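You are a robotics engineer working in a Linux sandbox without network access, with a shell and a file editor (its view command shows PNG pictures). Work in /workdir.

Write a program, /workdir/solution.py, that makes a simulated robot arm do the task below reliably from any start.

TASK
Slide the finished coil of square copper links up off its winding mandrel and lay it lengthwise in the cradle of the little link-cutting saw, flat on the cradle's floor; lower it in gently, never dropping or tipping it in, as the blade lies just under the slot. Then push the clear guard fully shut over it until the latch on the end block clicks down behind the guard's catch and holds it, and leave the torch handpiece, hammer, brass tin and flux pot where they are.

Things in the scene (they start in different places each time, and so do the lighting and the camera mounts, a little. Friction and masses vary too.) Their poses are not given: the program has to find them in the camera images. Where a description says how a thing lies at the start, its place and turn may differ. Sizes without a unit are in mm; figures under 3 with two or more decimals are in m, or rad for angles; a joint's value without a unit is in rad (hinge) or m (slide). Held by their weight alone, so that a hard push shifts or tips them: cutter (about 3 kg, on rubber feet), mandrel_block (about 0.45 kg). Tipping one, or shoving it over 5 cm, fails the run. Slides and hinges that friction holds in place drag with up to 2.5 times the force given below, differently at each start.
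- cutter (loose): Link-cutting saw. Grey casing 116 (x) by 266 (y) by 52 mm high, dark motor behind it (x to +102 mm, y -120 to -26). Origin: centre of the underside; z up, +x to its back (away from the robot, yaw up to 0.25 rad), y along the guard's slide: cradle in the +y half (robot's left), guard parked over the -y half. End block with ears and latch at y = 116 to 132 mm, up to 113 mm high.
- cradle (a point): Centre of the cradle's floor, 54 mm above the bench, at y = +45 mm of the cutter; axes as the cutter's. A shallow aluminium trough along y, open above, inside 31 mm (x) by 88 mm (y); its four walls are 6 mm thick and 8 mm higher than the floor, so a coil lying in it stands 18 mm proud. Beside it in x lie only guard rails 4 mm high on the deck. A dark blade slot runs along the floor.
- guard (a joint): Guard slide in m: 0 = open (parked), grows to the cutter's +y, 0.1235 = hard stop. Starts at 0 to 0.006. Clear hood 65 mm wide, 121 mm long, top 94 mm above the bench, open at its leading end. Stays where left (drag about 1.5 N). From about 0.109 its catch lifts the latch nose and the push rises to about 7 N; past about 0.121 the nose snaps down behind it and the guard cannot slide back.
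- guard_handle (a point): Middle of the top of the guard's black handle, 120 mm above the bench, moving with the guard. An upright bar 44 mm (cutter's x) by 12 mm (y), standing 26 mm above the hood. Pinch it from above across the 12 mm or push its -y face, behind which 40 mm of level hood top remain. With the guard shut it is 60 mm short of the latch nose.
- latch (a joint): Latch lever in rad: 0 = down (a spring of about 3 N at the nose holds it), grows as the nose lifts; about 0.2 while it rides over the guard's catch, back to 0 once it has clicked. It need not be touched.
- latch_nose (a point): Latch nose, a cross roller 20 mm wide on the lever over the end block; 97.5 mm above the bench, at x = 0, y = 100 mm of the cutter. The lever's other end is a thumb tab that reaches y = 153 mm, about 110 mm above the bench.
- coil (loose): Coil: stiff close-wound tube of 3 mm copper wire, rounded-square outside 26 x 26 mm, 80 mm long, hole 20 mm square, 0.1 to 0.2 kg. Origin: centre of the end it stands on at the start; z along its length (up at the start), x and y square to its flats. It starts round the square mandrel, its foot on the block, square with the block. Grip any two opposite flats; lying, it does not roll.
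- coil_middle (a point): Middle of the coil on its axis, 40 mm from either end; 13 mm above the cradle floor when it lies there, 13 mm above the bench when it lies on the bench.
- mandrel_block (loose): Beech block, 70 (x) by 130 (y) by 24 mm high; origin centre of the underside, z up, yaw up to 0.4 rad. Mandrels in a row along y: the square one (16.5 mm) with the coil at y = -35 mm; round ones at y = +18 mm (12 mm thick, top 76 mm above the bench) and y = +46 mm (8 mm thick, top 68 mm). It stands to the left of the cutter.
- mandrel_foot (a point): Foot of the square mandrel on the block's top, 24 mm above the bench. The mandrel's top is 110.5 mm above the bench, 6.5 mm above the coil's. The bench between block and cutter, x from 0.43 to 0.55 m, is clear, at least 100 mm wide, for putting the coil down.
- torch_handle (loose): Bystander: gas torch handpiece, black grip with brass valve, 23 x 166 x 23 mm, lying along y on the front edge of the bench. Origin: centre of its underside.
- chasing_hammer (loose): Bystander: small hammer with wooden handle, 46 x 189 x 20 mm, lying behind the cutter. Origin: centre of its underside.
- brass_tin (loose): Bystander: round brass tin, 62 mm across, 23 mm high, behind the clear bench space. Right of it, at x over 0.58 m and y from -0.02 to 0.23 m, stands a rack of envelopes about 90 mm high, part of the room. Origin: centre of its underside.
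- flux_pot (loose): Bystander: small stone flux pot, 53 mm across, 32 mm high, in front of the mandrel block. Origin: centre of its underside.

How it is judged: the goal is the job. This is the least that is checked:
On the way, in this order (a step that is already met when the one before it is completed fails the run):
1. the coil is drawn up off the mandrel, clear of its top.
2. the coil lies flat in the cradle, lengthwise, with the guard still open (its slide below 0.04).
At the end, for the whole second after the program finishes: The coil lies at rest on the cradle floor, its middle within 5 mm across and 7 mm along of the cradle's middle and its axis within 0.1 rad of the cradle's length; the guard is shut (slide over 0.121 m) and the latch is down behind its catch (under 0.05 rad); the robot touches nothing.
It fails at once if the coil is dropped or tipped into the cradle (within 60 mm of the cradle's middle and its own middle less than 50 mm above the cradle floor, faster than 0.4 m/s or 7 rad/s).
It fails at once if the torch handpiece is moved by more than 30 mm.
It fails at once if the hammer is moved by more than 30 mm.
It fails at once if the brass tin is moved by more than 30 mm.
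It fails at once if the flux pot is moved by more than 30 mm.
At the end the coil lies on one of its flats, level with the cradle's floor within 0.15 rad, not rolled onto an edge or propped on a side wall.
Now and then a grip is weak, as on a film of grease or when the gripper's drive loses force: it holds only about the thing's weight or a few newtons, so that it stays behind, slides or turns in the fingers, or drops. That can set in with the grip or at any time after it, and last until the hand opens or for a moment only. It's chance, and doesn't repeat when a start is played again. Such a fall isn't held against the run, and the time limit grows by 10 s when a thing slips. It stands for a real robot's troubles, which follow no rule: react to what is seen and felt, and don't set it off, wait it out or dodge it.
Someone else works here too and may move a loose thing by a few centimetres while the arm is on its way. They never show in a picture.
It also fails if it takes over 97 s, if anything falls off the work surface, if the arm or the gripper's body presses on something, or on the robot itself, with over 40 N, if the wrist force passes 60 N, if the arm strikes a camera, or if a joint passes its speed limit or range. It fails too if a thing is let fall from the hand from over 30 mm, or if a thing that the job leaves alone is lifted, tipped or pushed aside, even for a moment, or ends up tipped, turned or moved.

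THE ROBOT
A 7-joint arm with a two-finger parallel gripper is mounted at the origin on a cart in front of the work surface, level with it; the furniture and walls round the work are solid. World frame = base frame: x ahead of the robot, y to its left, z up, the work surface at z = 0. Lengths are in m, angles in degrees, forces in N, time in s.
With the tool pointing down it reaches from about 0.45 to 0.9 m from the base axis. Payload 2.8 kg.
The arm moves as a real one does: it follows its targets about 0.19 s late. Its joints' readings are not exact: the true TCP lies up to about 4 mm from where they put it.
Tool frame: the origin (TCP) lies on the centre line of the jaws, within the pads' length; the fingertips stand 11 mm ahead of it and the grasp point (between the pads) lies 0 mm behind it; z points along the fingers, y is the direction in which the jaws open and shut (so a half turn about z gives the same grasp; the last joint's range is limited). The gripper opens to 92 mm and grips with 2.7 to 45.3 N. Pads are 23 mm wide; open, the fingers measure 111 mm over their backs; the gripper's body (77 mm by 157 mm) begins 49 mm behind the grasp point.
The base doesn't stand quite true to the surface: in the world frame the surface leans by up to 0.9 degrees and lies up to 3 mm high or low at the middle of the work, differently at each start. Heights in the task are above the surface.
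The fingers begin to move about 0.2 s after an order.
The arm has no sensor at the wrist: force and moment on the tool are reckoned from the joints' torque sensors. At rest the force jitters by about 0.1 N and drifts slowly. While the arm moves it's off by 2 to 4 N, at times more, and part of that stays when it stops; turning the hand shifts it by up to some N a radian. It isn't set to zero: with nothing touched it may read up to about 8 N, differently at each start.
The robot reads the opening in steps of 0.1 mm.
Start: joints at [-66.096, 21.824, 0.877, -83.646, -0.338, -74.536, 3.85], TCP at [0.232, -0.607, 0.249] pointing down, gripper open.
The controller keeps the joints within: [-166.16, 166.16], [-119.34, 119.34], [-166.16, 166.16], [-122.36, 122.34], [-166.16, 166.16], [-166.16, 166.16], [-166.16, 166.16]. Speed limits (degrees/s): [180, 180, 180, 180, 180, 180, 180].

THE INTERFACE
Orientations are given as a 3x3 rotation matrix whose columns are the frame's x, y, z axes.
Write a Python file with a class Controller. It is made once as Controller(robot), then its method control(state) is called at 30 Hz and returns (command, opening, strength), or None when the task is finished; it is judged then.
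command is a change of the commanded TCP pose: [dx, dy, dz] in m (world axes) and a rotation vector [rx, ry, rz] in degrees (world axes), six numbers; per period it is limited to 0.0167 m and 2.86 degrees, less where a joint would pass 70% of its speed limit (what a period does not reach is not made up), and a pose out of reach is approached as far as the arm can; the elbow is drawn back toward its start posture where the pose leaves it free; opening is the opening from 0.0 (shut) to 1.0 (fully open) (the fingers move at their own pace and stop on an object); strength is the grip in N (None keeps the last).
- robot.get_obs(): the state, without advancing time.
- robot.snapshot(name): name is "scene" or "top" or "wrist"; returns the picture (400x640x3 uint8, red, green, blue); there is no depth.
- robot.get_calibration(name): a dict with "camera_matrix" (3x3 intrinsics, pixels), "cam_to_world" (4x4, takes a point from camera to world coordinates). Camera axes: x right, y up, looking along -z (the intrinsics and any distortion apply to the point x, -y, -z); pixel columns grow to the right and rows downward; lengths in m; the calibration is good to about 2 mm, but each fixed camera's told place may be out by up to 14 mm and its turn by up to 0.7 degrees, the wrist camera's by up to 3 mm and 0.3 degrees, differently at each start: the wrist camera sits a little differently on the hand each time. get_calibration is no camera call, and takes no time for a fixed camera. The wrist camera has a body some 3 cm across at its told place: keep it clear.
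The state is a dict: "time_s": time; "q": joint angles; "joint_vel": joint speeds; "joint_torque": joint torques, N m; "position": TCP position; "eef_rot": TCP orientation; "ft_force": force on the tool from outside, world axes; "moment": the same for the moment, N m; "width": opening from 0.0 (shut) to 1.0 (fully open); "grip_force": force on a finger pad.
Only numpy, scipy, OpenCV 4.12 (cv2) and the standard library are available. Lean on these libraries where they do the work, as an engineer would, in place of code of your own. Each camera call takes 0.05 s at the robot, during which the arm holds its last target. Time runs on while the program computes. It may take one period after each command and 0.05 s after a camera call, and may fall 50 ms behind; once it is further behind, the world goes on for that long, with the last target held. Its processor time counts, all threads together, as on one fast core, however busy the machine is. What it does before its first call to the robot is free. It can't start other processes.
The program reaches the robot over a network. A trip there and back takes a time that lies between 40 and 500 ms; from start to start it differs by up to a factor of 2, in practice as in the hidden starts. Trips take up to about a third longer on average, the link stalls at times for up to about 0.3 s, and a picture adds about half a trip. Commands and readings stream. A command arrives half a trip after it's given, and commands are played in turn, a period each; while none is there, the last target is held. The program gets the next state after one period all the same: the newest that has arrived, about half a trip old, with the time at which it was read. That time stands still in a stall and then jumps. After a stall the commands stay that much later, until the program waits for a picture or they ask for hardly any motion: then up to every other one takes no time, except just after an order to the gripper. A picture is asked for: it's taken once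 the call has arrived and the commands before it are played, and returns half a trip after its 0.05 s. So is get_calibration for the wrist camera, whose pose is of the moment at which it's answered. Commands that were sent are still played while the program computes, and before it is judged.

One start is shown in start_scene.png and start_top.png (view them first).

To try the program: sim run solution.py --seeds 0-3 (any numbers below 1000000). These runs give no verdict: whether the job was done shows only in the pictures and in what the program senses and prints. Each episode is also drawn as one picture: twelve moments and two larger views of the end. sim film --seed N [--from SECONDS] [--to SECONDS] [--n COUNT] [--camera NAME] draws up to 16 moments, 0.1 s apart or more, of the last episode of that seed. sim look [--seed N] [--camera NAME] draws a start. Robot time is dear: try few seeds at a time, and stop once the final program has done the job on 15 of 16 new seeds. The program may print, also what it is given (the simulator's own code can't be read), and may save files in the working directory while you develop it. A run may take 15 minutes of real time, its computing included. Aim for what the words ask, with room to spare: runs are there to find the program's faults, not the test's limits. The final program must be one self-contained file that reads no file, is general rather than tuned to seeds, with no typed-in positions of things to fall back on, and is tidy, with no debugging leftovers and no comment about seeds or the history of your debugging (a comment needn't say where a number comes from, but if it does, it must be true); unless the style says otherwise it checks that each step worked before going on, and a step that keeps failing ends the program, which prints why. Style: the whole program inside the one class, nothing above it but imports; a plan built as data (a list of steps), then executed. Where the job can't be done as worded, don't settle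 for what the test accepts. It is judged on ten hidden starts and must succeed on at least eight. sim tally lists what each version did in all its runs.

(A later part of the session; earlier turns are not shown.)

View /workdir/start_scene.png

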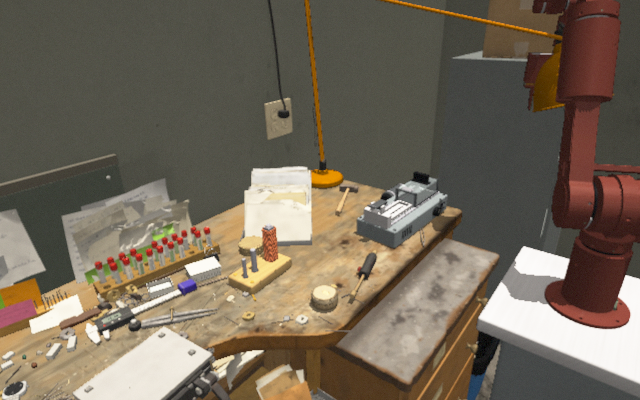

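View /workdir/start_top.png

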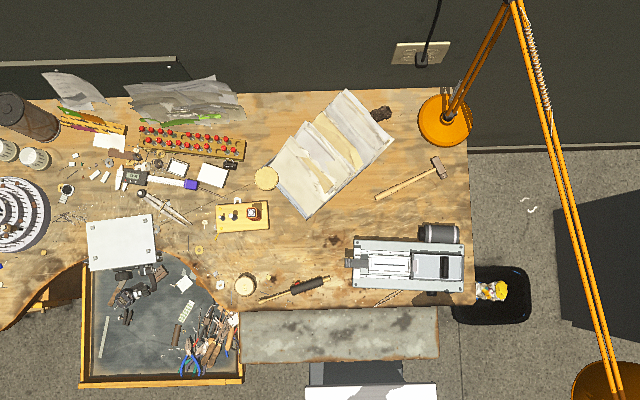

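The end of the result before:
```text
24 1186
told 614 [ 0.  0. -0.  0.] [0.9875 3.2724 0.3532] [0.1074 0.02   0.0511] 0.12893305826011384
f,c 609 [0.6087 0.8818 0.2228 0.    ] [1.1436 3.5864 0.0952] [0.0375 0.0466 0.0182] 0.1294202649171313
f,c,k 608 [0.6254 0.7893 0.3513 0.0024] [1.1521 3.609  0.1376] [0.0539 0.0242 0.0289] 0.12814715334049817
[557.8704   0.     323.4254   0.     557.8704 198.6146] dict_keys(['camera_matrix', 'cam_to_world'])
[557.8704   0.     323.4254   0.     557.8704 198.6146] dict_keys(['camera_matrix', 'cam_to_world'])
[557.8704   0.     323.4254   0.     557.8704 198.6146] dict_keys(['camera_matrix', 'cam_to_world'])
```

```bash
cd /workdir; python3 - <<'E'
s=open('solution.py').read()
a=s.index("        colours = uniform_filter1d(self.sample(view.image, rays)");b=s.index("    def refine(")
s=s[:a]+'''        colours = uniform_filter1d(self.sample(view.image, rays), 3, axis=1)
        level = quality(colours)
        drop = (level[:, :-6] - level[:, 6:]) * self.sample(view.free, rays)[:, 3:-3]
        rows, peak = np.arange(len(points)), drop.argmax(axis=1)
        # A hue changes sooner on the darker side of an edge, so the exact place is taken from a
        # linear mix of red and green that is zero on the outside.
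        outside = colours[rows, np.minimum(peak + 8, len(offsets) - 1)] + 1.0
        mix = colours[..., 0] - colours[..., 1] * outside[:, :1] / outside[:, 1:2]
        slope = np.maximum(mix[:, 2:-4] - mix[:, 4:-2], 0.0)
        weight = (slope * (np.abs(np.arange(slope.shape[1]) - peak[:, None]) <= 4)) ** 2
        found = (weight * offsets[3:-3]).sum(axis=1) / (weight.sum(axis=1) + 1e-9)
        middle = len(offsets) // 2
        good = (drop[rows, peak] > least) & (self.sample(view.free, rays)[:, middle - 3:middle + 4].min(axis=1) > 0)
        pixels = rays[:, middle] + found[:, None] * normals
        return view, points[good], normals[good], pixels[good]

'''+s[b:]
s=s.replace('''(0.0298, 0.045, 0.0565), (0.0298, 0.1008, 0.0565),
        (0.051, 0.126, 0.052), (0.051, -0.126, 0.052))''','''(0.0297, 0.045, 0.0565), (0.0297, 0.100, 0.0565),
        (0.050, 0.125, 0.052), (0.050, -0.125, 0.052))''')
a=s.index("    def set_coil(");b=s.index("    # ------------------------------------------------------------------ choosing")
s=s[:a]+'''    def block_under(self, coil):
        """The block's pose if the coil, at `coil`, is still on its mandrel; else None."""
        if self.off_mandrel or abs(coil[2, 0]) < 0.75:
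            return None
        yaw = (np.arctan2(coil[1, 1], coil[0, 1]) + np.pi / 4) % (np.pi / 2) - np.pi / 4
        return self.pose(coil[:3, 3], yaw) @ self.pose(-self.COIL_ON_BLOCK)

    def set_coil(self, coil):
        self.coil = coil
        if self.block_under(coil) is not None:
            self.block = self.block_under(coil)

    def track_coil(self, view):
        """Refines the coil's pose from all the close views taken of it."""
        outline, _ = self.coil_blob(view)
        if outline is None or self.overlap(view, outline, self.coil) < 0.3:
            raise self.Failure("it is no longer where it was seen")
        keep_yaw = (0.005, 0.01, 0.01, 0, 0, 0) if self.standing() else None
        seen = self.fit_coil([view], self.coil, (20, 10, 5, 3), keep_yaw)
        if np.linalg.norm(seen[:3, 3] - self.coil[:3, 3]) > 0.016 or self.overlap(view, outline, seen) < 0.75:
            raise self.Failure("it is no longer where it was seen")
        self.coil_views.append(view)
        self.set_coil(self.fit_coil(self.coil_views, seen, (4, 2), keep_yaw))

'''+s[b:]
a=s.index("        stage = 0\n");b=s.index("        self.opening = self.NARROW_OPENING\n        yield from self.go([self.coil @ grasp]")
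s=s[:a]+'''        far, near = (grasp @ self.pose((0, 0, -stand_off)) for stand_off in stand_offs)
        hand = self.coil @ far
        yield from self.go([self.at_height(hand, max(hand[2, 3], self.target[2] - 0.03)), hand])
        self.track_coil(self.wrist_view())
        yield from self.go([self.coil @ far, self.coil @ near], speed=0.1, limit=9.0)
        self.track_coil(self.wrist_view())
'''+s[b:]
s=s.replace('''        view = self.wrist_view()
        self.set_coil(self.recognise_coil(view))
        self.coil_views = [view]
''','''        self.set_coil(self.recognise_coil(self.wrist_view()))
''').replace("        self.coil_views = []\n        yield from self.travel([self.shifted(rest","        yield from self.travel([self.shifted(rest").replace("        far, near = (","        self.coil_views = []\n        far, near = (")
s=s.replace('''        return cv2.countNonZero(seen & drawn & view.free) / max(cv2.countNonZero((seen | drawn) & view.free), 1)
''','''        free = self.mask_mandrels(view, coil).free
        return cv2.countNonZero(seen & drawn & free) / max(cv2.countNonZero((seen | drawn) & free), 1)

    def mask_mandrels(self, view, coil):
        """The view without the parts where mandrels would hide a coil that stands at `coil`."""
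        block = self.block_under(coil)
        if block is None:
            return view
        free = view.free.copy()
        in_front = self.BLOCK_BOXES[1:] if (np.linalg.inv(block) @ view.camera)[1, 3] > 0.02 else ()
        for low, high in in_front + (((*self.MANDREL_BOX[0][:2], 0.104), self.MANDREL_BOX[1]),):
            corners = np.array(list(product(*zip(np.subtract(low, 0.001), np.add(high, 0.001)))))
            self.fill(free, self.project(view, self.apply(block, corners)), 0)
        return view._replace(free=free)
''')
s=s.replace("        return self.find_edges(view, coil, np.array(points), np.array(normals), radius, self.copperness, 0.08)","        return self.find_edges(self.mask_mandrels(view, coil), coil, np.array(points), np.array(normals), radius, self.copperness, 0.08)")
s=s.replace('''        if self.overview is not None:
            guess = self.spot_coil(self.overview)
            self.overview = None
''','''        if self.coil is None and self.first_guess is not None:
            guess, self.first_guess = self.first_guess, None
''').replace('''        self.overview = self.fixed_view("top")
        self.saw = self.spot_saw(self.overview)
''','''        self.saw = self.spot_saw(self.fixed_view("top"))
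        self.first_guess = self.spot_coil(self.fixed_view("scene"), self.COIL_ON_BLOCK[2])
''').replace("self.overview = None","self.first_guess = None").replace('Finds the saw roughly in the top camera while the arm is out of its way.','Finds the saw and the coil roughly in the fixed cameras while the arm is out of their way.')
s=s.replace("def coil_blob(self, view):","def coil_blob(self, view, height=0.04):").replace("cv2.minAreaRect(outline)[0], 0.04)","cv2.minAreaRect(outline)[0], height)").replace("def spot_coil(self, view):\n        return self.coil_blob(view)[1]","def spot_coil(self, view, height=0.04):\n        return self.coil_blob(view, height)[1]")
s=s.replace("            if abs(guess[2, 0]) > 0.75:\n                square, spread","            if abs(guess[2, 0]) > 0.75:\n                square, spread")
open('solution.py','w').write(s)
t=open('dev/t1.py').read()
t=t.replace("c.spot_coil(c.overview),c.spot_coil(c.fixed_view('scene'))","c.first_guess")
t=t[:t.index("print(six(c.fit_coil(V[:5]")]+'''
cv2.imwrite('/tmp/a.png',np.hstack(out))
p=c.recognise_coil(V[1])
for hl,hw,cr in [(.04,.013,.005),(.04,.0127,.005),(.0395,.0127,.005),(.04,.0127,.004),(.04,.0127,.006),(.04,.0124,.005)]:
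    c.COIL_HALF=np.array([hl,hw,hw]);c.COIL_CORNER=cr
    J=c.fit_coil(V,p,(10,5,3));e=np.concatenate([((c.project(v,c.apply(J,a))-px)*n).sum(1) for v,a,n,px in [c.coil_outline(v,J,3) for v in V]])
    print(hl,hw,cr,six(J),e.mean().round(2),np.abs(e).mean().round(3),[(six(c.fit_coil([v],J,(5,3),(.01,.01,.01,0,0,0)))-six(J))[:3].round(1).tolist() for v in V])
'''
open('dev/t1.py','w').write(t)
E
python3 -m dev.t1
```

View /tmp/a.png

```text
[  72.3   -8.7 -132. ] [ 469.  -141.     0.    11.5    0.     0. ] [0.5588 0.2504 0.064 ] 0.03 0.09
[  71.7   -5.7 -132.3] [472.  -30.    0.   13.8   0.    0. ] [0.5413 0.3169 0.064 ] 0.01 0.07
[  72.9   -8.1 -132.9] [ 469.  -111.     0.   -11.5    0.     0. ] [0.5258 0.3325 0.064 ] 0.01 0.07
[  70.5   -7.9 -131.6] [ 469.  -102.     0.     4.6    0.     0. ] [0.5172 0.2931 0.064 ] 0.01 0.07
[  70.    -7.7 -134.9] [502.  -84.    0.  -11.5   0.    0. ] [0.5783 0.277  0.064 ] 0.02 0.08
[  68.6   -8.4 -133.8] [454.  -72.    0.   -6.9   0.    0. ] [0.4929 0.285  0.064 ] 0.01 0.07
[  70.7   -8.6 -130.3] [ 472.  -105.     0.    -2.3    0.     0. ] [0.6003 0.3137 0.064 ] 0.01 0.07
[  70.7   -6.9 -132. ] [451.  -54.    0.   -6.9   0.    0. ] [0.5015 0.3393 0.064 ] 0.01 0.07
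[  71.3   -6.6 -131.9] [460.  -72.    0.    9.2   0.    0. ] [0.5886 0.2723 0.064 ] 0.01 0.07
[  70.7   -8.9 -131.8] [ 454.  -117.     0.   -11.5    0.     0. ] [0.52   0.2795 0.064 ] 0.01 0.07
[  72.4   -5.9 -134.2] [ 466.  -105.     0.    -9.2    0.     0. ] [0.5388 0.2771 0.064 ] 0.01 0.07
[  73.    -8.5 -133.5] [ 418.  -108.     0.    -9.2    0.     0. ] [0.5178 0.3018 0.064 ] 0.01 0.07
Traceback (most recent call last):
  File "/workdir/dev/t1.py", line 16, in <module>
    r=R(P[2][3],dict(wrist=P[2][1:3],top=P[0][1:3]));c=C(r);list(c.calibrate());list(c.survey());g=c.saw
                                                                                ~~~~^^^^^^^^^^^^
  File "/workdir/solution.py", line 161, in survey
    self.first_guess = self.spot_coil(self.fixed_view("scene"), self.COIL_ON_BLOCK[2])
                                      ~~~~~~~~~~~~~~~^^^^^^^^^
  File "/workdir/solution.py", line 603, in fixed_view
    told = self.robot.get_calibration(name)
  File "/workdir/dev/t1.py", line 9, in get_calibration
    def get_calibration(s,n): return s.d[n][1]
                                     ~~~^^^
KeyError: 'scene'
```

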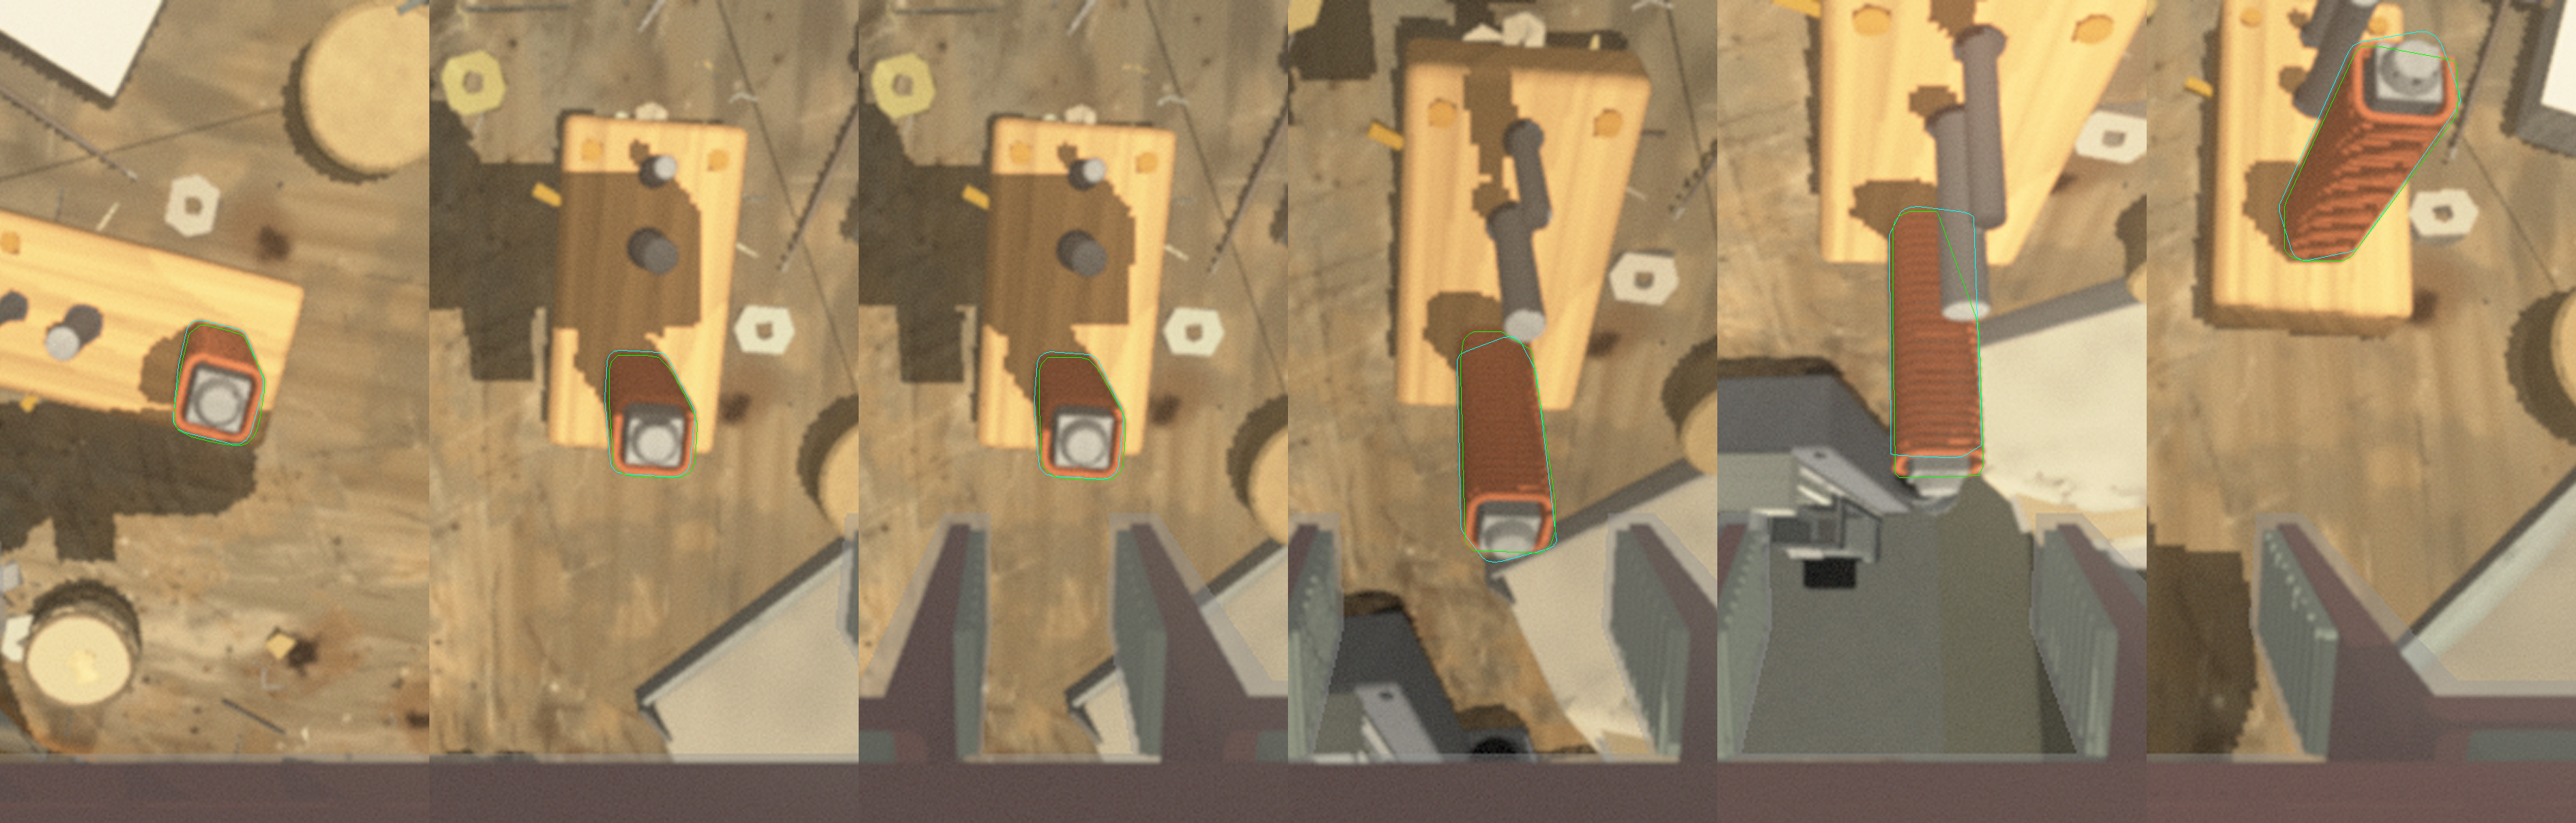

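```bash
cd /workdir; sed -i 's/top=P\[0\]\[1:3\])/top=P[0][1:3],scene=P[1][1:3])/' dev/t1.py; python3 -m dev.t1 | tail -n +13
```

```text
3 [483.5 -44.6  -5.5  13.    0.    0. ] 0.13442254066467285
4 [481.3 -44.5  -4.2  12.9   0.    0. ] 0.12387371063232422
5 [481.4 -44.   -4.   12.8   0.    0. ] 0.12005090713500977
6 [481.9 -43.9  -3.   13.    0.    0. ] 0.10353779792785645
7 [549.6 299.7  48.5  86.4  90.    0. ] 0.8357605177993528 0.12900424003601074
8 [554.6 298.8  54.8  85.5  90.    0. ] 0.833092485549133 0.11222481727600098
9 [553.8 298.   53.3  85.8  90.    0. ] 0.8341818181818181 0.10619926452636719
11 [553.1 296.1  58.2  -2.8  90.    0. ] 0.9323918269230769 0.11835122108459473
12 [553.4 296.   60.8  -2.4  90.    0. ] 0.9439511653718091 0.11124277114868164
15 [553.7 301.7  59.4  -7.9  90.    0. ] 0.9128708245736977 0.10716485977172852
0.04 0.013 0.005 [552.9 300.6  61.2  88.8  90.    0. ] 0.51 0.837 [[-3.0, -0.8, -11.5], [1.5, -1.4, -5.2], [0.8, -2.2, -6.9], [-0.1, -2.1, -0.1], [0.4, -3.3, 0.2], [3.2, 4.8, -10.1]]
0.04 0.0127 0.005 [553.  300.4  62.3  86.8  90.    0. ] 0.13 0.669 [[-2.2, -0.4, -8.3], [1.1, 0.0, -1.5], [-0.1, -0.3, 1.1], [-0.3, -0.5, 0.3], [0.2, -1.6, -0.3], [0.6, 0.9, -3.0]]
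0.0395 0.0127 0.005 [553.  300.4  62.2  86.9  90.    0. ] 0.05 0.644 [[-2.0, -0.3, -7.0], [0.9, 0.5, 1.3], [-0.1, -0.1, 1.7], [-0.4, 0.3, 1.1], [0.1, -0.7, -0.1], [0.3, 0.4, -2.3]]
0.04 0.0127 0.004 [552.9 300.5  61.9  87.3  90.    0. ] 0.39 0.781 [[-2.6, -0.5, -9.9], [1.4, -0.9, -3.4], [0.6, -1.6, -4.9], [-0.2, -1.5, -0.4], [0.3, -2.6, -0.2], [2.6, 4.0, -9.5]]
0.04 0.0127 0.006 [553.1 300.4  61.8  86.2  90.    0. ] -0.1 0.648 [[-1.7, -0.3, -5.6], [0.7, 1.0, 2.0], [0.1, -0.2, 0.0], [-0.5, 0.6, 1.6], [0.0, -0.9, 0.5], [-0.7, -1.3, 1.0]]
0.04 0.0124 0.005 [553.  300.4  62.3  85.2  90.    0. ] -0.3 0.713 [[-1.1, 0.0, -2.6], [0.7, 1.4, 4.5], [-0.3, 0.8, 4.8], [-0.5, 1.8, 2.6], [-0.1, 0.9, 0.9], [-1.5, -2.7, 3.5]]
```

```bash
cd /workdir; python3 - <<'E'
s=open('solution.py').read()
s=s.replace("    COIL_CORNER = 0.005\n","    OUTLINE_HALF_LENGTH, OUTLINE_FLAT, OUTLINE_CORNER = 0.0395, 0.0072, 0.0055   # as the ribbed coil looks\n")
s=s.replace("* (self.COIL_HALF[1] - self.COIL_CORNER)","* self.OUTLINE_FLAT").replace("centres + self.COIL_CORNER","centres + self.OUTLINE_CORNER").replace("for end in (-self.COIL_HALF[0], self.COIL_HALF[0]) for y, z in section","for end in (-self.OUTLINE_HALF_LENGTH, self.OUTLINE_HALF_LENGTH) for y, z in section")
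open('solution.py','w').write(s)
E
cat > dev/wrap.txt <<'E'

import pickle, zlib, warnings
warnings.simplefilter('ignore',UserWarning)
Base=Controller
def six(p): return None if p is None else ' '.join('%.1f'%v for v in np.r_[p[:3,3]*1e3,Rotation.from_matrix(p[:3,:3]).as_euler('ZYX',degrees=True)])
class Controller(Base):
    def __init__(s,robot):
        s.L=[];s.V=[];s.cur='';s.key='%08x'%zlib.crc32(robot.get_calibration('top')['cam_to_world'].tobytes());print('key',s.key)
        super().__init__(robot)
    def make_plan(s):
        def w(st):
            def a():
                s.cur=st.name
                yield from st.action()
                x=''
                if 'saw' in st.name or 'seat' in st.name or 'guard' in st.name or 'latch' in st.name: x+=' saw '+six(s.saw)
                if 'seat' in st.name or 'lower' in st.name: x+=' coil/saw '+six(np.linalg.inv(s.saw)@s.coil)
                elif 'coil' in st.name and s.held is None: x+=' coil '+six(s.coil)
                if s.held is not None: x+=(' coil '+six(s.coil) if 'grip' in st.name else '')+' tcp/coil '+six(np.linalg.inv(s.held)@s.POINT_DOWN)+' w %.1f'%(s.width()*1e3)
                print('%.1f'%s.state['time_s'],st.name,x)
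            return st._replace(action=a)
        return [w(st) for st in super().make_plan()]
    def wrist_view(s):
        v=super().wrist_view();s.V.append(dict(step=s.cur,st=s.state,img=v.image.astype('u1'),K=v.matrix,cam=v.camera,hand=v.hand,free=v.free,saw=s.saw,coil=s.coil,held=s.held,off=s.off_mandrel));return v
    def touch_down(s,*a,**k):
        r=yield from super().touch_down(*a,**k);print('   touch %.1f'%(r*1e3));return r
    def control(s,st):
        try: r=super().control(st)
        except Exception:
            s.dump();raise
        s.L.append((s.cur,st,s.target.copy(),s.opening))
        if r is None or len(s.L)%600==0: s.dump(r is None)
        return r
    def dump(s,full=True):
        pickle.dump((s.L,s.V),open('/workdir/dev/d/r_%s.pkl'%s.key,'wb'))
E
cat > dev/go.sh <<'E'
cd /workdir; cat solution.py dev/wrap.txt $2 > dev/dev.py; sim run dev/dev.py --seeds $1 | tee -a dev/d/runs.txt
E
cat > dev/v.py <<'E'
from dev.u import *
import sys
from solution import Controller as C
def load(k): return pickle.load(open(f'/workdir/dev/d/r_{k}.pkl','rb'))
def mk(d):
    c=C.__new__(C);c.saw=d['saw'];c.coil=d['coil'];c.held=d['held'];c.off_mandrel=d['off'];c.state=d['st'];c.block=None
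    return c,C.View(d['img'].astype('f4'),d['K'],d['cam'],d['hand'],d['free'])
if __name__=='__main__':
    L,V=load(sys.argv[1]);out=[]
    for i,d in enumerate(V):
        if i==0:continue
        c,v=mk(d);im=d['img'][...,::-1].copy();n=V[min(i+1,len(V)-1)]
        p=d['hand']@(n['held'] if n['held'] is not None else d['held']) if d['held'] is not None else d['coil']
        if p is not None:cv2.polylines(im,[cv2.convexHull(np.clip(c.project(v,c.apply(p,c.coil_shape()))*16,-1e5,1e5).astype('i4'))],1,(255,255,0),1,cv2.LINE_AA,4)
        for q in c.project(v,c.apply(n['saw'],c.SCREWS)):cv2.circle(im,np.clip(q*16,-1e5,1e5).astype(int),112,(0,255,0),1,cv2.LINE_AA,4)
        cv2.putText(im,f"{i} {d['st']['time_s']:.1f} {d['step']}",(85,385),0,.6,(255,255,255),1);out.append(im[:,80:560])
    while len(out)%4:out.append(0*out[0])
    cv2.imwrite('/tmp/a.png',np.vstack([np.hstack(out[i:i+4]) for i in range(0,len(out),4)]))
E
bash dev/go.sh 1; python3 -m dev.v 719314fa
```

```text
seed 1: ran (53.0 s, 0.75 s of it while the program computed)
  peaks (forces smoothed over 0.04 s; joint_speed as a share of its limit): {'wrist_N': 13.95, 'joint_speed': 0.53}
  printed:
    key 719314fa
    0.5 calibrate the wrist camera 
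    0.5 survey the bench 
    4.8 cross over the lamp 
    6.1 find the saw  saw 482.7 -44.3 -3.5 12.9 0.0 0.0
    8.8 find the coil  coil 553.4 300.4 62.2 84.9 90.0 0.0
    14.3 grip the standing coil  coil 552.5 301.0 62.7 84.9 90.0 0.0 tcp/coil -20.0 0.0 7.5 0.0 -29.8 0.0 w 26.0
    16.8 draw the coil up  tcp/coil -21.6 0.0 9.1 0.0 -29.9 0.0 w 26.0
       touch 3.3
    24.5 lay the coil on the bench  coil 450.0 275.3 12.8 90.0 0.0 0.0
    29.6 grip the lying coil  coil 450.0 270.9 12.0 89.9 0.0 0.0 tcp/coil 0.0 0.0 9.5 0.0 0.0 0.0 w 26.0
    33.4 carry the coil to the saw  saw 482.1 -44.2 -4.3 12.7 0.0 0.0 tcp/coil -0.5 0.0 10.3 0.0 -0.2 0.0 w 26.0
       touch 1.9
    38.1 lower the coil into the cradle  coil/saw 1.3 44.0 68.9 89.9 0.0 -0.3
    40.4 s: could not check the coil's seat: it does not lie flat in the cradle
    44.2 find the coil  coil 471.9 -2.5 53.3 -76.7 0.0 0.0
    44.2 s: could not grip the lying coil: there is no room for the fingers
    47.8 find the coil  coil 471.9 -2.9 53.3 -76.8 0.0 0.0
    47.8 s: could not grip the lying coil: there is no room for the fingers
    51.6 find the coil  coil 471.9 -3.2 53.4 -76.8 0.0 0.0
    51.6 s: could not grip the lying coil: there is no room for the fingers
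    Stopped: 'grip the lying coil' failed 3 times.
seed 1 drawn, picture: /workdir/pics/film_15_1.png
1 run
```

View /tmp/a.png

```bash
cd /workdir; cat > dev/f.py <<'E'
from dev.v import *
L,V=load(sys.argv[1]);a,b=map(float,sys.argv[2:4]);k=int(sys.argv[4]) if len(sys.argv)>4 else 2
for n,st,tg,op in [l for l in L if a<=l[1]['time_s']<=b][::k]: print('%.2f'%st['time_s'],n[:12],(tg[:3]*1e3).round(1),(st['position']*1e3).round(1),st['ft_force'].round(1),round(op*1e3),round(st['width']*92,1),round(st['grip_force'],1))
E
python3 -m dev.f 719314fa 21 24.3; echo;  python3 -m dev.f 719314fa 35.3 38.3
```

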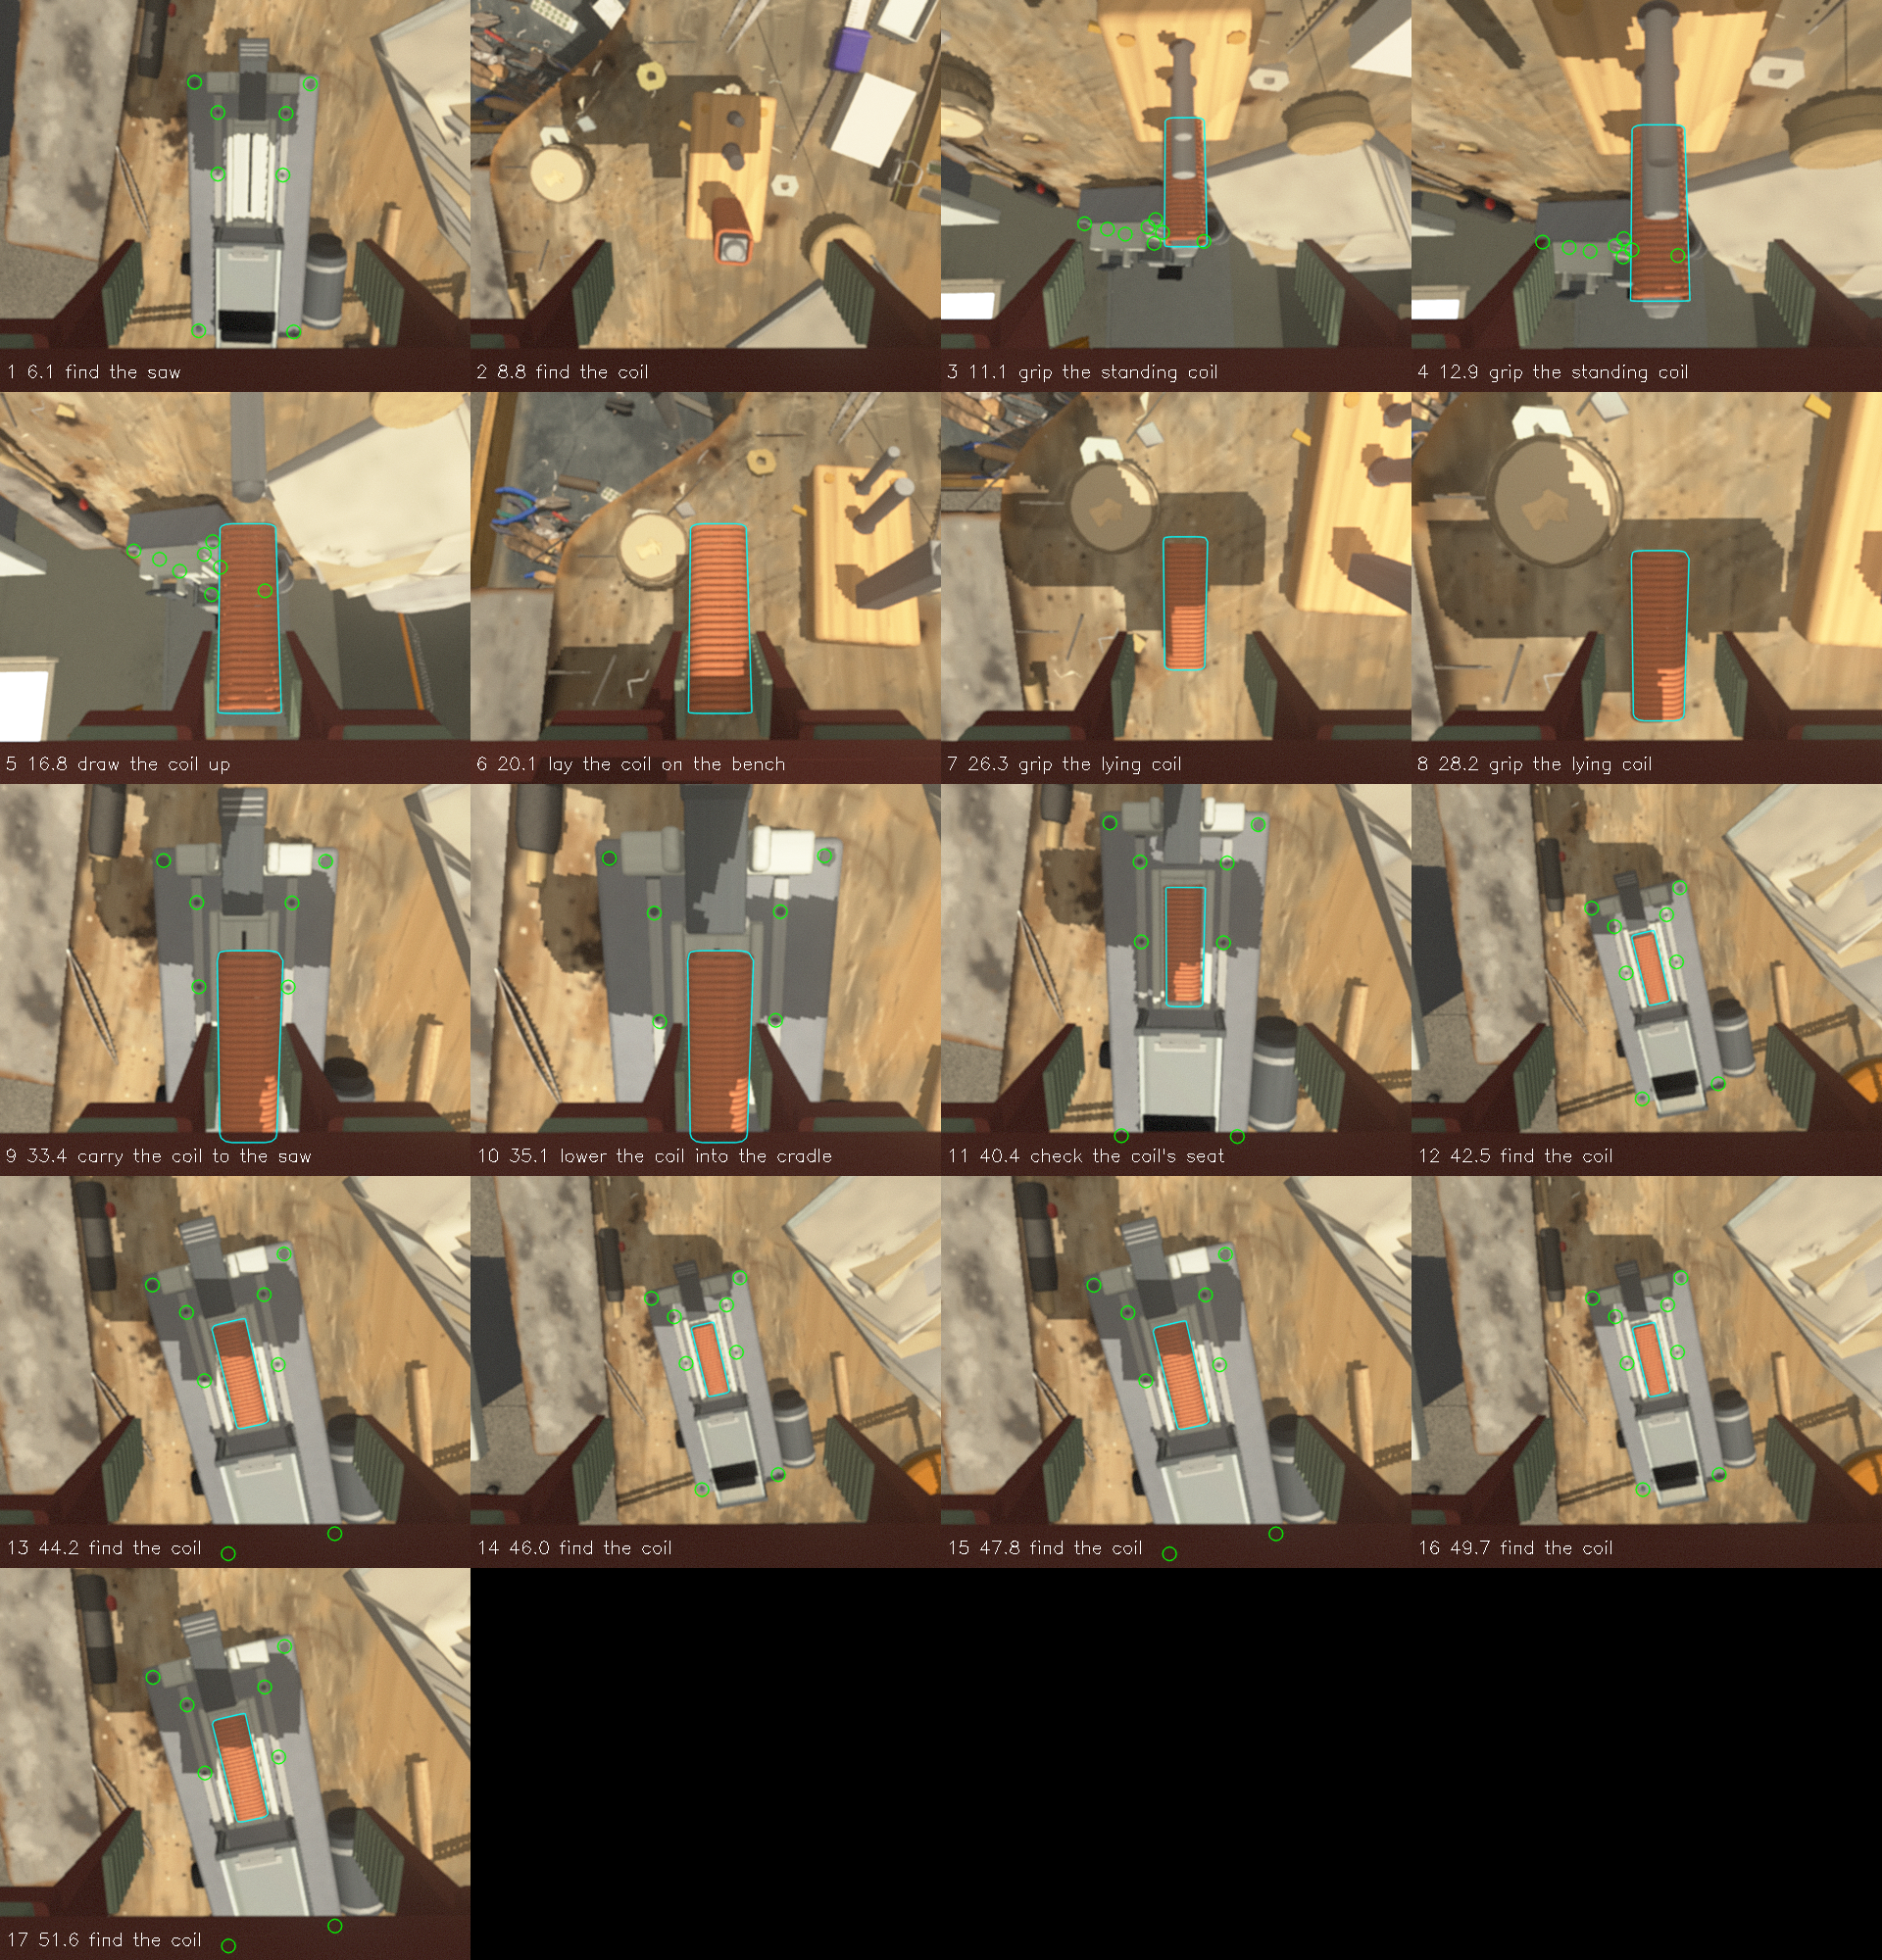

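```text
21.00 lay the coil [450.  253.   45.3] [450.  253.   73.2] [-3.6  4.6 -0.1] 0 26.0 34.8
21.07 lay the coil [450.  252.9  40.6] [450.  252.9  68.6] [-4.1  3.7  0.2] 0 26.0 34.8
21.13 lay the coil [450.  252.9  36. ] [450.  252.9  63.9] [-4.3  3.9 -0.6] 0 26.0 34.8
21.20 lay the coil [450.  252.8  31.7] [450.1 252.8  59.3] [-2.8  4.4 -0.9] 0 26.0 34.8
21.26 lay the coil [450.  252.8  28.4] [450.  252.8  55.2] [-4.2  5.2 -0.5] 0 26.0 34.8
21.32 lay the coil [450.  252.7  26.2] [450.1 252.7  51.1] [-4.5  4.8  0.7] 0 26.0 34.8
21.38 lay the coil [450.  252.7  25. ] [450.1 252.7  46.5] [-4.5  4.4  0.5] 0 26.0 34.8
21.47 lay the coil [450.  252.7  24.7] [450.  252.6  40.7] [-5.   4.8  0.3] 0 26.0 34.8
21.53 lay the coil [450.  252.7  24.3] [450.  252.5  36.5] [-3.7  5.   0.4] 0 26.0 34.8
21.59 lay the coil [450.  252.7  23.8] [450.  252.4  33.3] [-3.1  4.4  0. ] 0 26.0 34.8
21.66 lay the coil [450.  252.7  23.2] [449.9 252.4  30.4] [-4.5  4.3 -0.1] 0 26.0 34.8
21.73 lay the coil [450.  252.7  22.7] [449.9 252.4  28.5] [-4.9  4.4 -0.2] 0 26.0 34.8
21.80 lay the coil [450.  252.7  22.2] [450.  252.4  27.2] [-3.9  4.8  0.1] 0 26.0 34.8
21.86 lay the coil [450.  252.7  21.6] [450.  252.3  26.5] [-4.3  5.3  0.4] 0 26.0 34.8
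21.93 lay the coil [450.  252.7  21.1] [450.  252.4  25.8] [-4.8  4.7  0.1] 0 26.0 34.8
21.97 lay the coil [450.  252.7  20.6] [450.  252.4  25.5] [-4.8  4.6 -0.3] 0 26.0 34.8
22.07 lay the coil [450.  252.7  20. ] [450.  252.4  24.6] [-4.1  4.7 -0.1] 0 26.0 34.8
22.12 lay the coil [450.  252.7  19.5] [450.  252.4  24. ] [-4.5  4.4 -0.3] 0 26.0 34.8
22.19 lay the coil [450.  252.7  19. ] [450.  252.4  23.5] [-4.4  4.6 -0.2] 0 26.0 34.8
22.27 lay the coil [450.  252.7  18.4] [450.  252.4  22.9] [-4.1  4.2 -0.2] 0 26.0 34.8
22.33 lay the coil [450.  252.7  17.9] [450.  252.4  22.4] [-4.2  4.5  0.1] 0 26.0 34.8
22.40 lay the coil [450.  252.7  17.4] [450.  252.4  21.8] [-4.5  4.6  0.2] 0 26.0 34.8
22.47 lay the coil [450.  252.7  16.8] [449.9 252.4  21.2] [-4.5  4.5  0.2] 0 26.0 34.8
22.53 lay the coil [450.  252.7  16.3] [450.  252.4  20.7] [-4.5  4.7  0.4] 0 26.0 34.8
22.59 lay the coil [450.  252.7  15.8] [450.  252.4  20.2] [-4.6  4.8  0.8] 0 26.0 34.8
22.67 lay the coil [450.  252.7  15.2] [450.  252.3  19.6] [-4.6  4.8  0.4] 0 26.0 34.8
22.73 lay the coil [450.  252.7  14.7] [450.  252.4  19.3] [-4.6  4.5  2.4] 0 26.0 34.8
22.80 lay the coil [450.  252.7  14.2] [450.2 252.6  19.2] [-4.7  4.2  5.7] 0 26.0 34.8
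22.86 lay the coil [450.2 252.6  19.2] [450.2 252.6  19.2] [-4.   4.6  7.3] 0 26.0 34.8
22.92 lay the coil [450.2 252.6  19.2] [450.2 252.6  19.2] [-3.8  4.7  8.4] 0 26.0 34.8
23.00 lay the coil [450.2 252.6  19.2] [450.5 252.6  19.1] [-6.   4.3 11.7] 0 26.0 34.8
23.06 lay the coil [450.2 252.6  19.2] [450.6 252.7  19.1] [-6.   4.4 13.1] 0 26.0 34.8
23.13 lay the coil [450.2 252.6  19.2] [450.6 252.6  19.1] [-5.1  4.8 10.1] 0 26.0 34.8
23.20 lay the coil [450.2 252.6  19.2] [450.7 252.6  19.2] [-4.5  5.9  6.4] 0 26.0 34.8
23.24 lay the coil [450.2 252.6  19.2] [450.6 252.7  19.2] [-4.4  5.4  6.5] 26 26.0 34.8
23.33 lay the coil [450.2 252.6  19.2] [450.5 252.8  19.2] [-3.8  4.7  5.3] 27 26.0 34.8
23.39 lay the coil [450.2 252.6  19.2] [450.3 252.8  19.3] [-4.   5.3  3.5] 28 26.0 34.8
23.47 lay the coil [450.2 252.6  19.2] [450.2 252.5  19.3] [-4.2  5.5  2.3] 29 26.0 34.8
23.53 lay the coil [450.2 252.6  19.2] [450.  252.1  19.3] [-4.1  5.4  1.3] 48 26.0 34.8
23.58 lay the coil [450.2 252.6  19.2] [449.9 251.9  19.3] [-4.3  5.7  0.8] 48 26.0 34.8
23.64 lay the coil [450.2 252.6  19.2] [449.7 251.8  19.4] [-4.3  5.3  0.4] 48 26.0 34.8
23.73 lay the coil [450.2 252.6  19.2] [449.7 251.9  19.6] [-4.3  5.2  1.3] 48 26.4 0.0
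23.79 lay the coil [450.2 252.6  19.2] [449.7 252.   20. ] [-4.2  5.1  1.6] 48 27.2 0.0
23.87 lay the coil [450.2 252.6  19.2] [449.8 252.   20.2] [-4.   4.9  1.7] 48 28.4 0.0
23.93 lay the coil [450.2 252.6  19.2] [449.8 252.   20.3] [-3.9  4.9  1.4] 48 35.9 0.0
24.00 lay the coil [450.2 252.6  20.1] [449.8 252.1  20.4] [-3.9  5.2  1.5] 48 45.5 0.0
24.06 lay the coil [450.2 252.6  24.8] [449.8 252.1  20.4] [-3.9  5.   1.2] 48 47.2 0.0
24.12 lay the coil [450.3 252.6  33.1] [449.8 252.1  20.4] [-3.9  4.8  1.5] 48 47.8 0.0
24.19 lay the coil [450.4 252.6  44.2] [449.8 252.1  20.4] [-4.   4.9  1.4] 48 47.9 0.0
24.26 lay the coil [450.5 252.6  55.3] [449.7 252.1  20.5] [-4.2  4.9  1.4] 48 47.9 0.0

35.30 lower the co [472.7  -1.4  85.7] [472.3  -1.1  90.4] [-5.4  6.7 -1.6] 0 26.0 34.9
35.34 lower the co [472.7  -1.4  85.3] [472.3  -1.1  90.4] [-5.4  6.5 -1.6] 0 26.0 34.9
35.42 lower the co [472.7  -1.4  84.2] [472.4  -1.1  90.3] [-5.4  6.3 -1.3] 0 26.0 34.9
35.50 lower the co [472.7  -1.4  82.9] [472.5  -1.2  89.6] [-5.5  6.6 -1.5] 0 26.0 34.9
35.56 lower the co [472.7  -1.4  81.5] [472.5  -1.4  88.7] [-5.6  6.6 -1.8] 0 26.0 34.9
35.63 lower the co [472.7  -1.4  80.2] [472.6  -1.6  87.7] [-5.3  6.3 -1.9] 0 26.0 34.9
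35.68 lower the co [472.7  -1.4  78.9] [472.6  -1.7  87. ] [-5.5  6.8 -1.8] 0 26.0 34.9
35.77 lower the co [472.7  -1.4  77.7] [472.6  -1.8  85.8] [-5.8  6.8 -1.2] 0 26.0 34.9
35.83 lower the co [472.7  -1.4  77.5] [472.7  -1.8  84.9] [-5.8  7.4 -1.4] 0 26.0 34.9
35.90 lower the co [472.7  -1.4  77.3] [472.7  -1.8  83.5] [-5.7  6.7 -1.4] 0 26.0 34.9
35.96 lower the co [472.7  -1.4  76.7] [472.7  -1.8  82.4] [-5.7  6.6 -1. ] 0 26.0 34.9
36.03 lower the co [472.7  -1.4  76.2] [472.7  -1.7  81. ] [-5.7  6.6 -0.9] 0 26.0 34.9
36.10 lower the co [472.7  -1.4  75.7] [472.6  -1.8  80.1] [-5.9  6.9 -1.7] 0 26.0 34.9
36.16 lower the co [472.7  -1.4  75.1] [472.7  -1.7  79.5] [-5.9  6.7 -1.7] 0 26.0 34.9
36.23 lower the co [472.7  -1.4  74.6] [472.7  -1.8  78.9] [-6.1  6.8 -1.6] 0 26.0 34.9
36.29 lower the co [472.7  -1.4  74.1] [472.7  -1.8  78.5] [-6.3  7.2 -1.2] 0 26.0 34.9
36.36 lower the co [472.7  -1.4  73.5] [472.7  -1.7  77.9] [-6.   6.9 -1.5] 0 26.0 34.9
36.42 lower the co [472.7  -1.4  73. ] [472.7  -1.8  77.4] [-5.8  6.6 -1.3] 0 26.0 34.9
36.50 lower the co [472.7  -1.4  72.5] [472.7  -1.8  76.8] [-5.7  6.4 -2.3] 0 26.0 34.9
36.56 lower the co [472.7  -1.4  71.9] [472.7  -1.7  76.4] [-5.7  6.6 -2.4] 0 26.0 34.9
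36.63 lower the co [472.7  -1.4  71.4] [472.7  -1.7  75.8] [-5.7  6.4 -2.2] 0 26.0 34.9
36.70 lower the co [472.7  -1.4  70.9] [472.7  -1.8  75.2] [-5.6  6.2 -1.8] 0 26.0 34.9
36.76 lower the co [472.7  -1.4  70.3] [472.7  -1.7  74.8] [-5.6  6.1 -1.9] 0 26.0 34.9
36.83 lower the co [472.7  -1.4  69.8] [473.   -1.8  74.5] [-6.3  6.3  1.9] 0 26.0 34.9
36.88 lower the co [472.7  -1.4  69.3] [473.1  -1.8  74.5] [-6.9  6.3  3.7] 0 26.0 34.9
36.96 lower the co [473.3  -1.8  74.4] [473.5  -1.9  74.4] [-7.2  6.3  7.6] 0 26.0 34.9
37.02 lower the co [473.3  -1.8  74.4] [473.8  -1.9  74.3] [-7.5  6.2 10.1] 0 26.0 34.9
37.09 lower the co [473.3  -1.8  74.4] [474.1  -1.9  74.2] [-8.3  6.2 12.6] 0 26.0 34.9
37.16 lower the co [473.3  -1.8  74.4] [474.3  -1.9  74.2] [-8.4  6.6 13.6] 0 26.0 34.9
37.23 lower the co [473.3  -1.8  74.4] [474.3  -2.   74.3] [-7.6  6.1 10.8] 0 26.0 34.9
37.29 lower the co [473.3  -1.8  74.4] [474.2  -2.   74.4] [-5.9  5.8  7.2] 0 26.0 34.9
37.36 lower the co [473.3  -1.8  74.4] [474.1  -2.1  74.4] [-5.9  5.7  5.5] 26 26.0 34.9
37.42 lower the co [473.3  -1.8  74.4] [474.2  -2.1  74.5] [-5.6  6.2  4.2] 27 26.0 34.9
37.50 lower the co [473.3  -1.8  74.4] [474.2  -2.1  74.5] [-5.5  6.1  4. ] 28 26.0 34.9
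37.55 lower the co [473.3  -1.8  74.4] [474.1  -2.1  74.5] [-5.5  5.8  3.2] 29 26.0 34.9
37.62 lower the co [473.3  -1.8  74.4] [474.1  -2.1  74.5] [-4.4  5.6  1.5] 48 26.0 34.9
37.67 lower the co [473.3  -1.8  74.4] [473.8  -2.2  74.6] [-4.8  6.1  0.6] 48 26.0 34.9
37.76 lower the co [473.3  -1.8  74.4] [473.4  -2.1  74.6] [-4.8  5.9 -0.5] 48 26.0 34.9
37.83 lower the co [473.3  -1.8  74.4] [473.1  -2.1  74.7] [-5.2  6.5 -1. ] 48 26.2 0.0
37.90 lower the co [473.3  -1.8  74.4] [472.   -2.1  74.9] [-5.2  7.1 -0.9] 48 27.2 0.0
37.97 lower the co [473.3  -1.8  74.4] [471.6  -2.1  75.1] [-5.4  7.1 -1. ] 48 28.4 0.0
38.03 lower the co [473.3  -1.8  74.4] [471.6  -2.2  75.2] [-5.2  6.9 -0.9] 48 37.5 0.0
38.09 lower the co [473.3  -1.8  74.4] [471.6  -2.2  75.3] [-5.2  7.1 -0.9] 48 44.9 0.0
38.16 check the co [473.3  -1.8  76.2] [471.6  -2.2  75.4] [-5.2  7.1 -0.9] 48 47.2 0.0
38.23 check the co [473.3  -1.8  80.4] [471.7  -2.2  75.5] [-4.8  7.2 -1.1] 48 47.8 0.0
38.29 check the co [473.3  -1.8  86.9] [471.7  -2.1  75.5] [-4.6  7.  -1. ] 48 47.9 0.0
```

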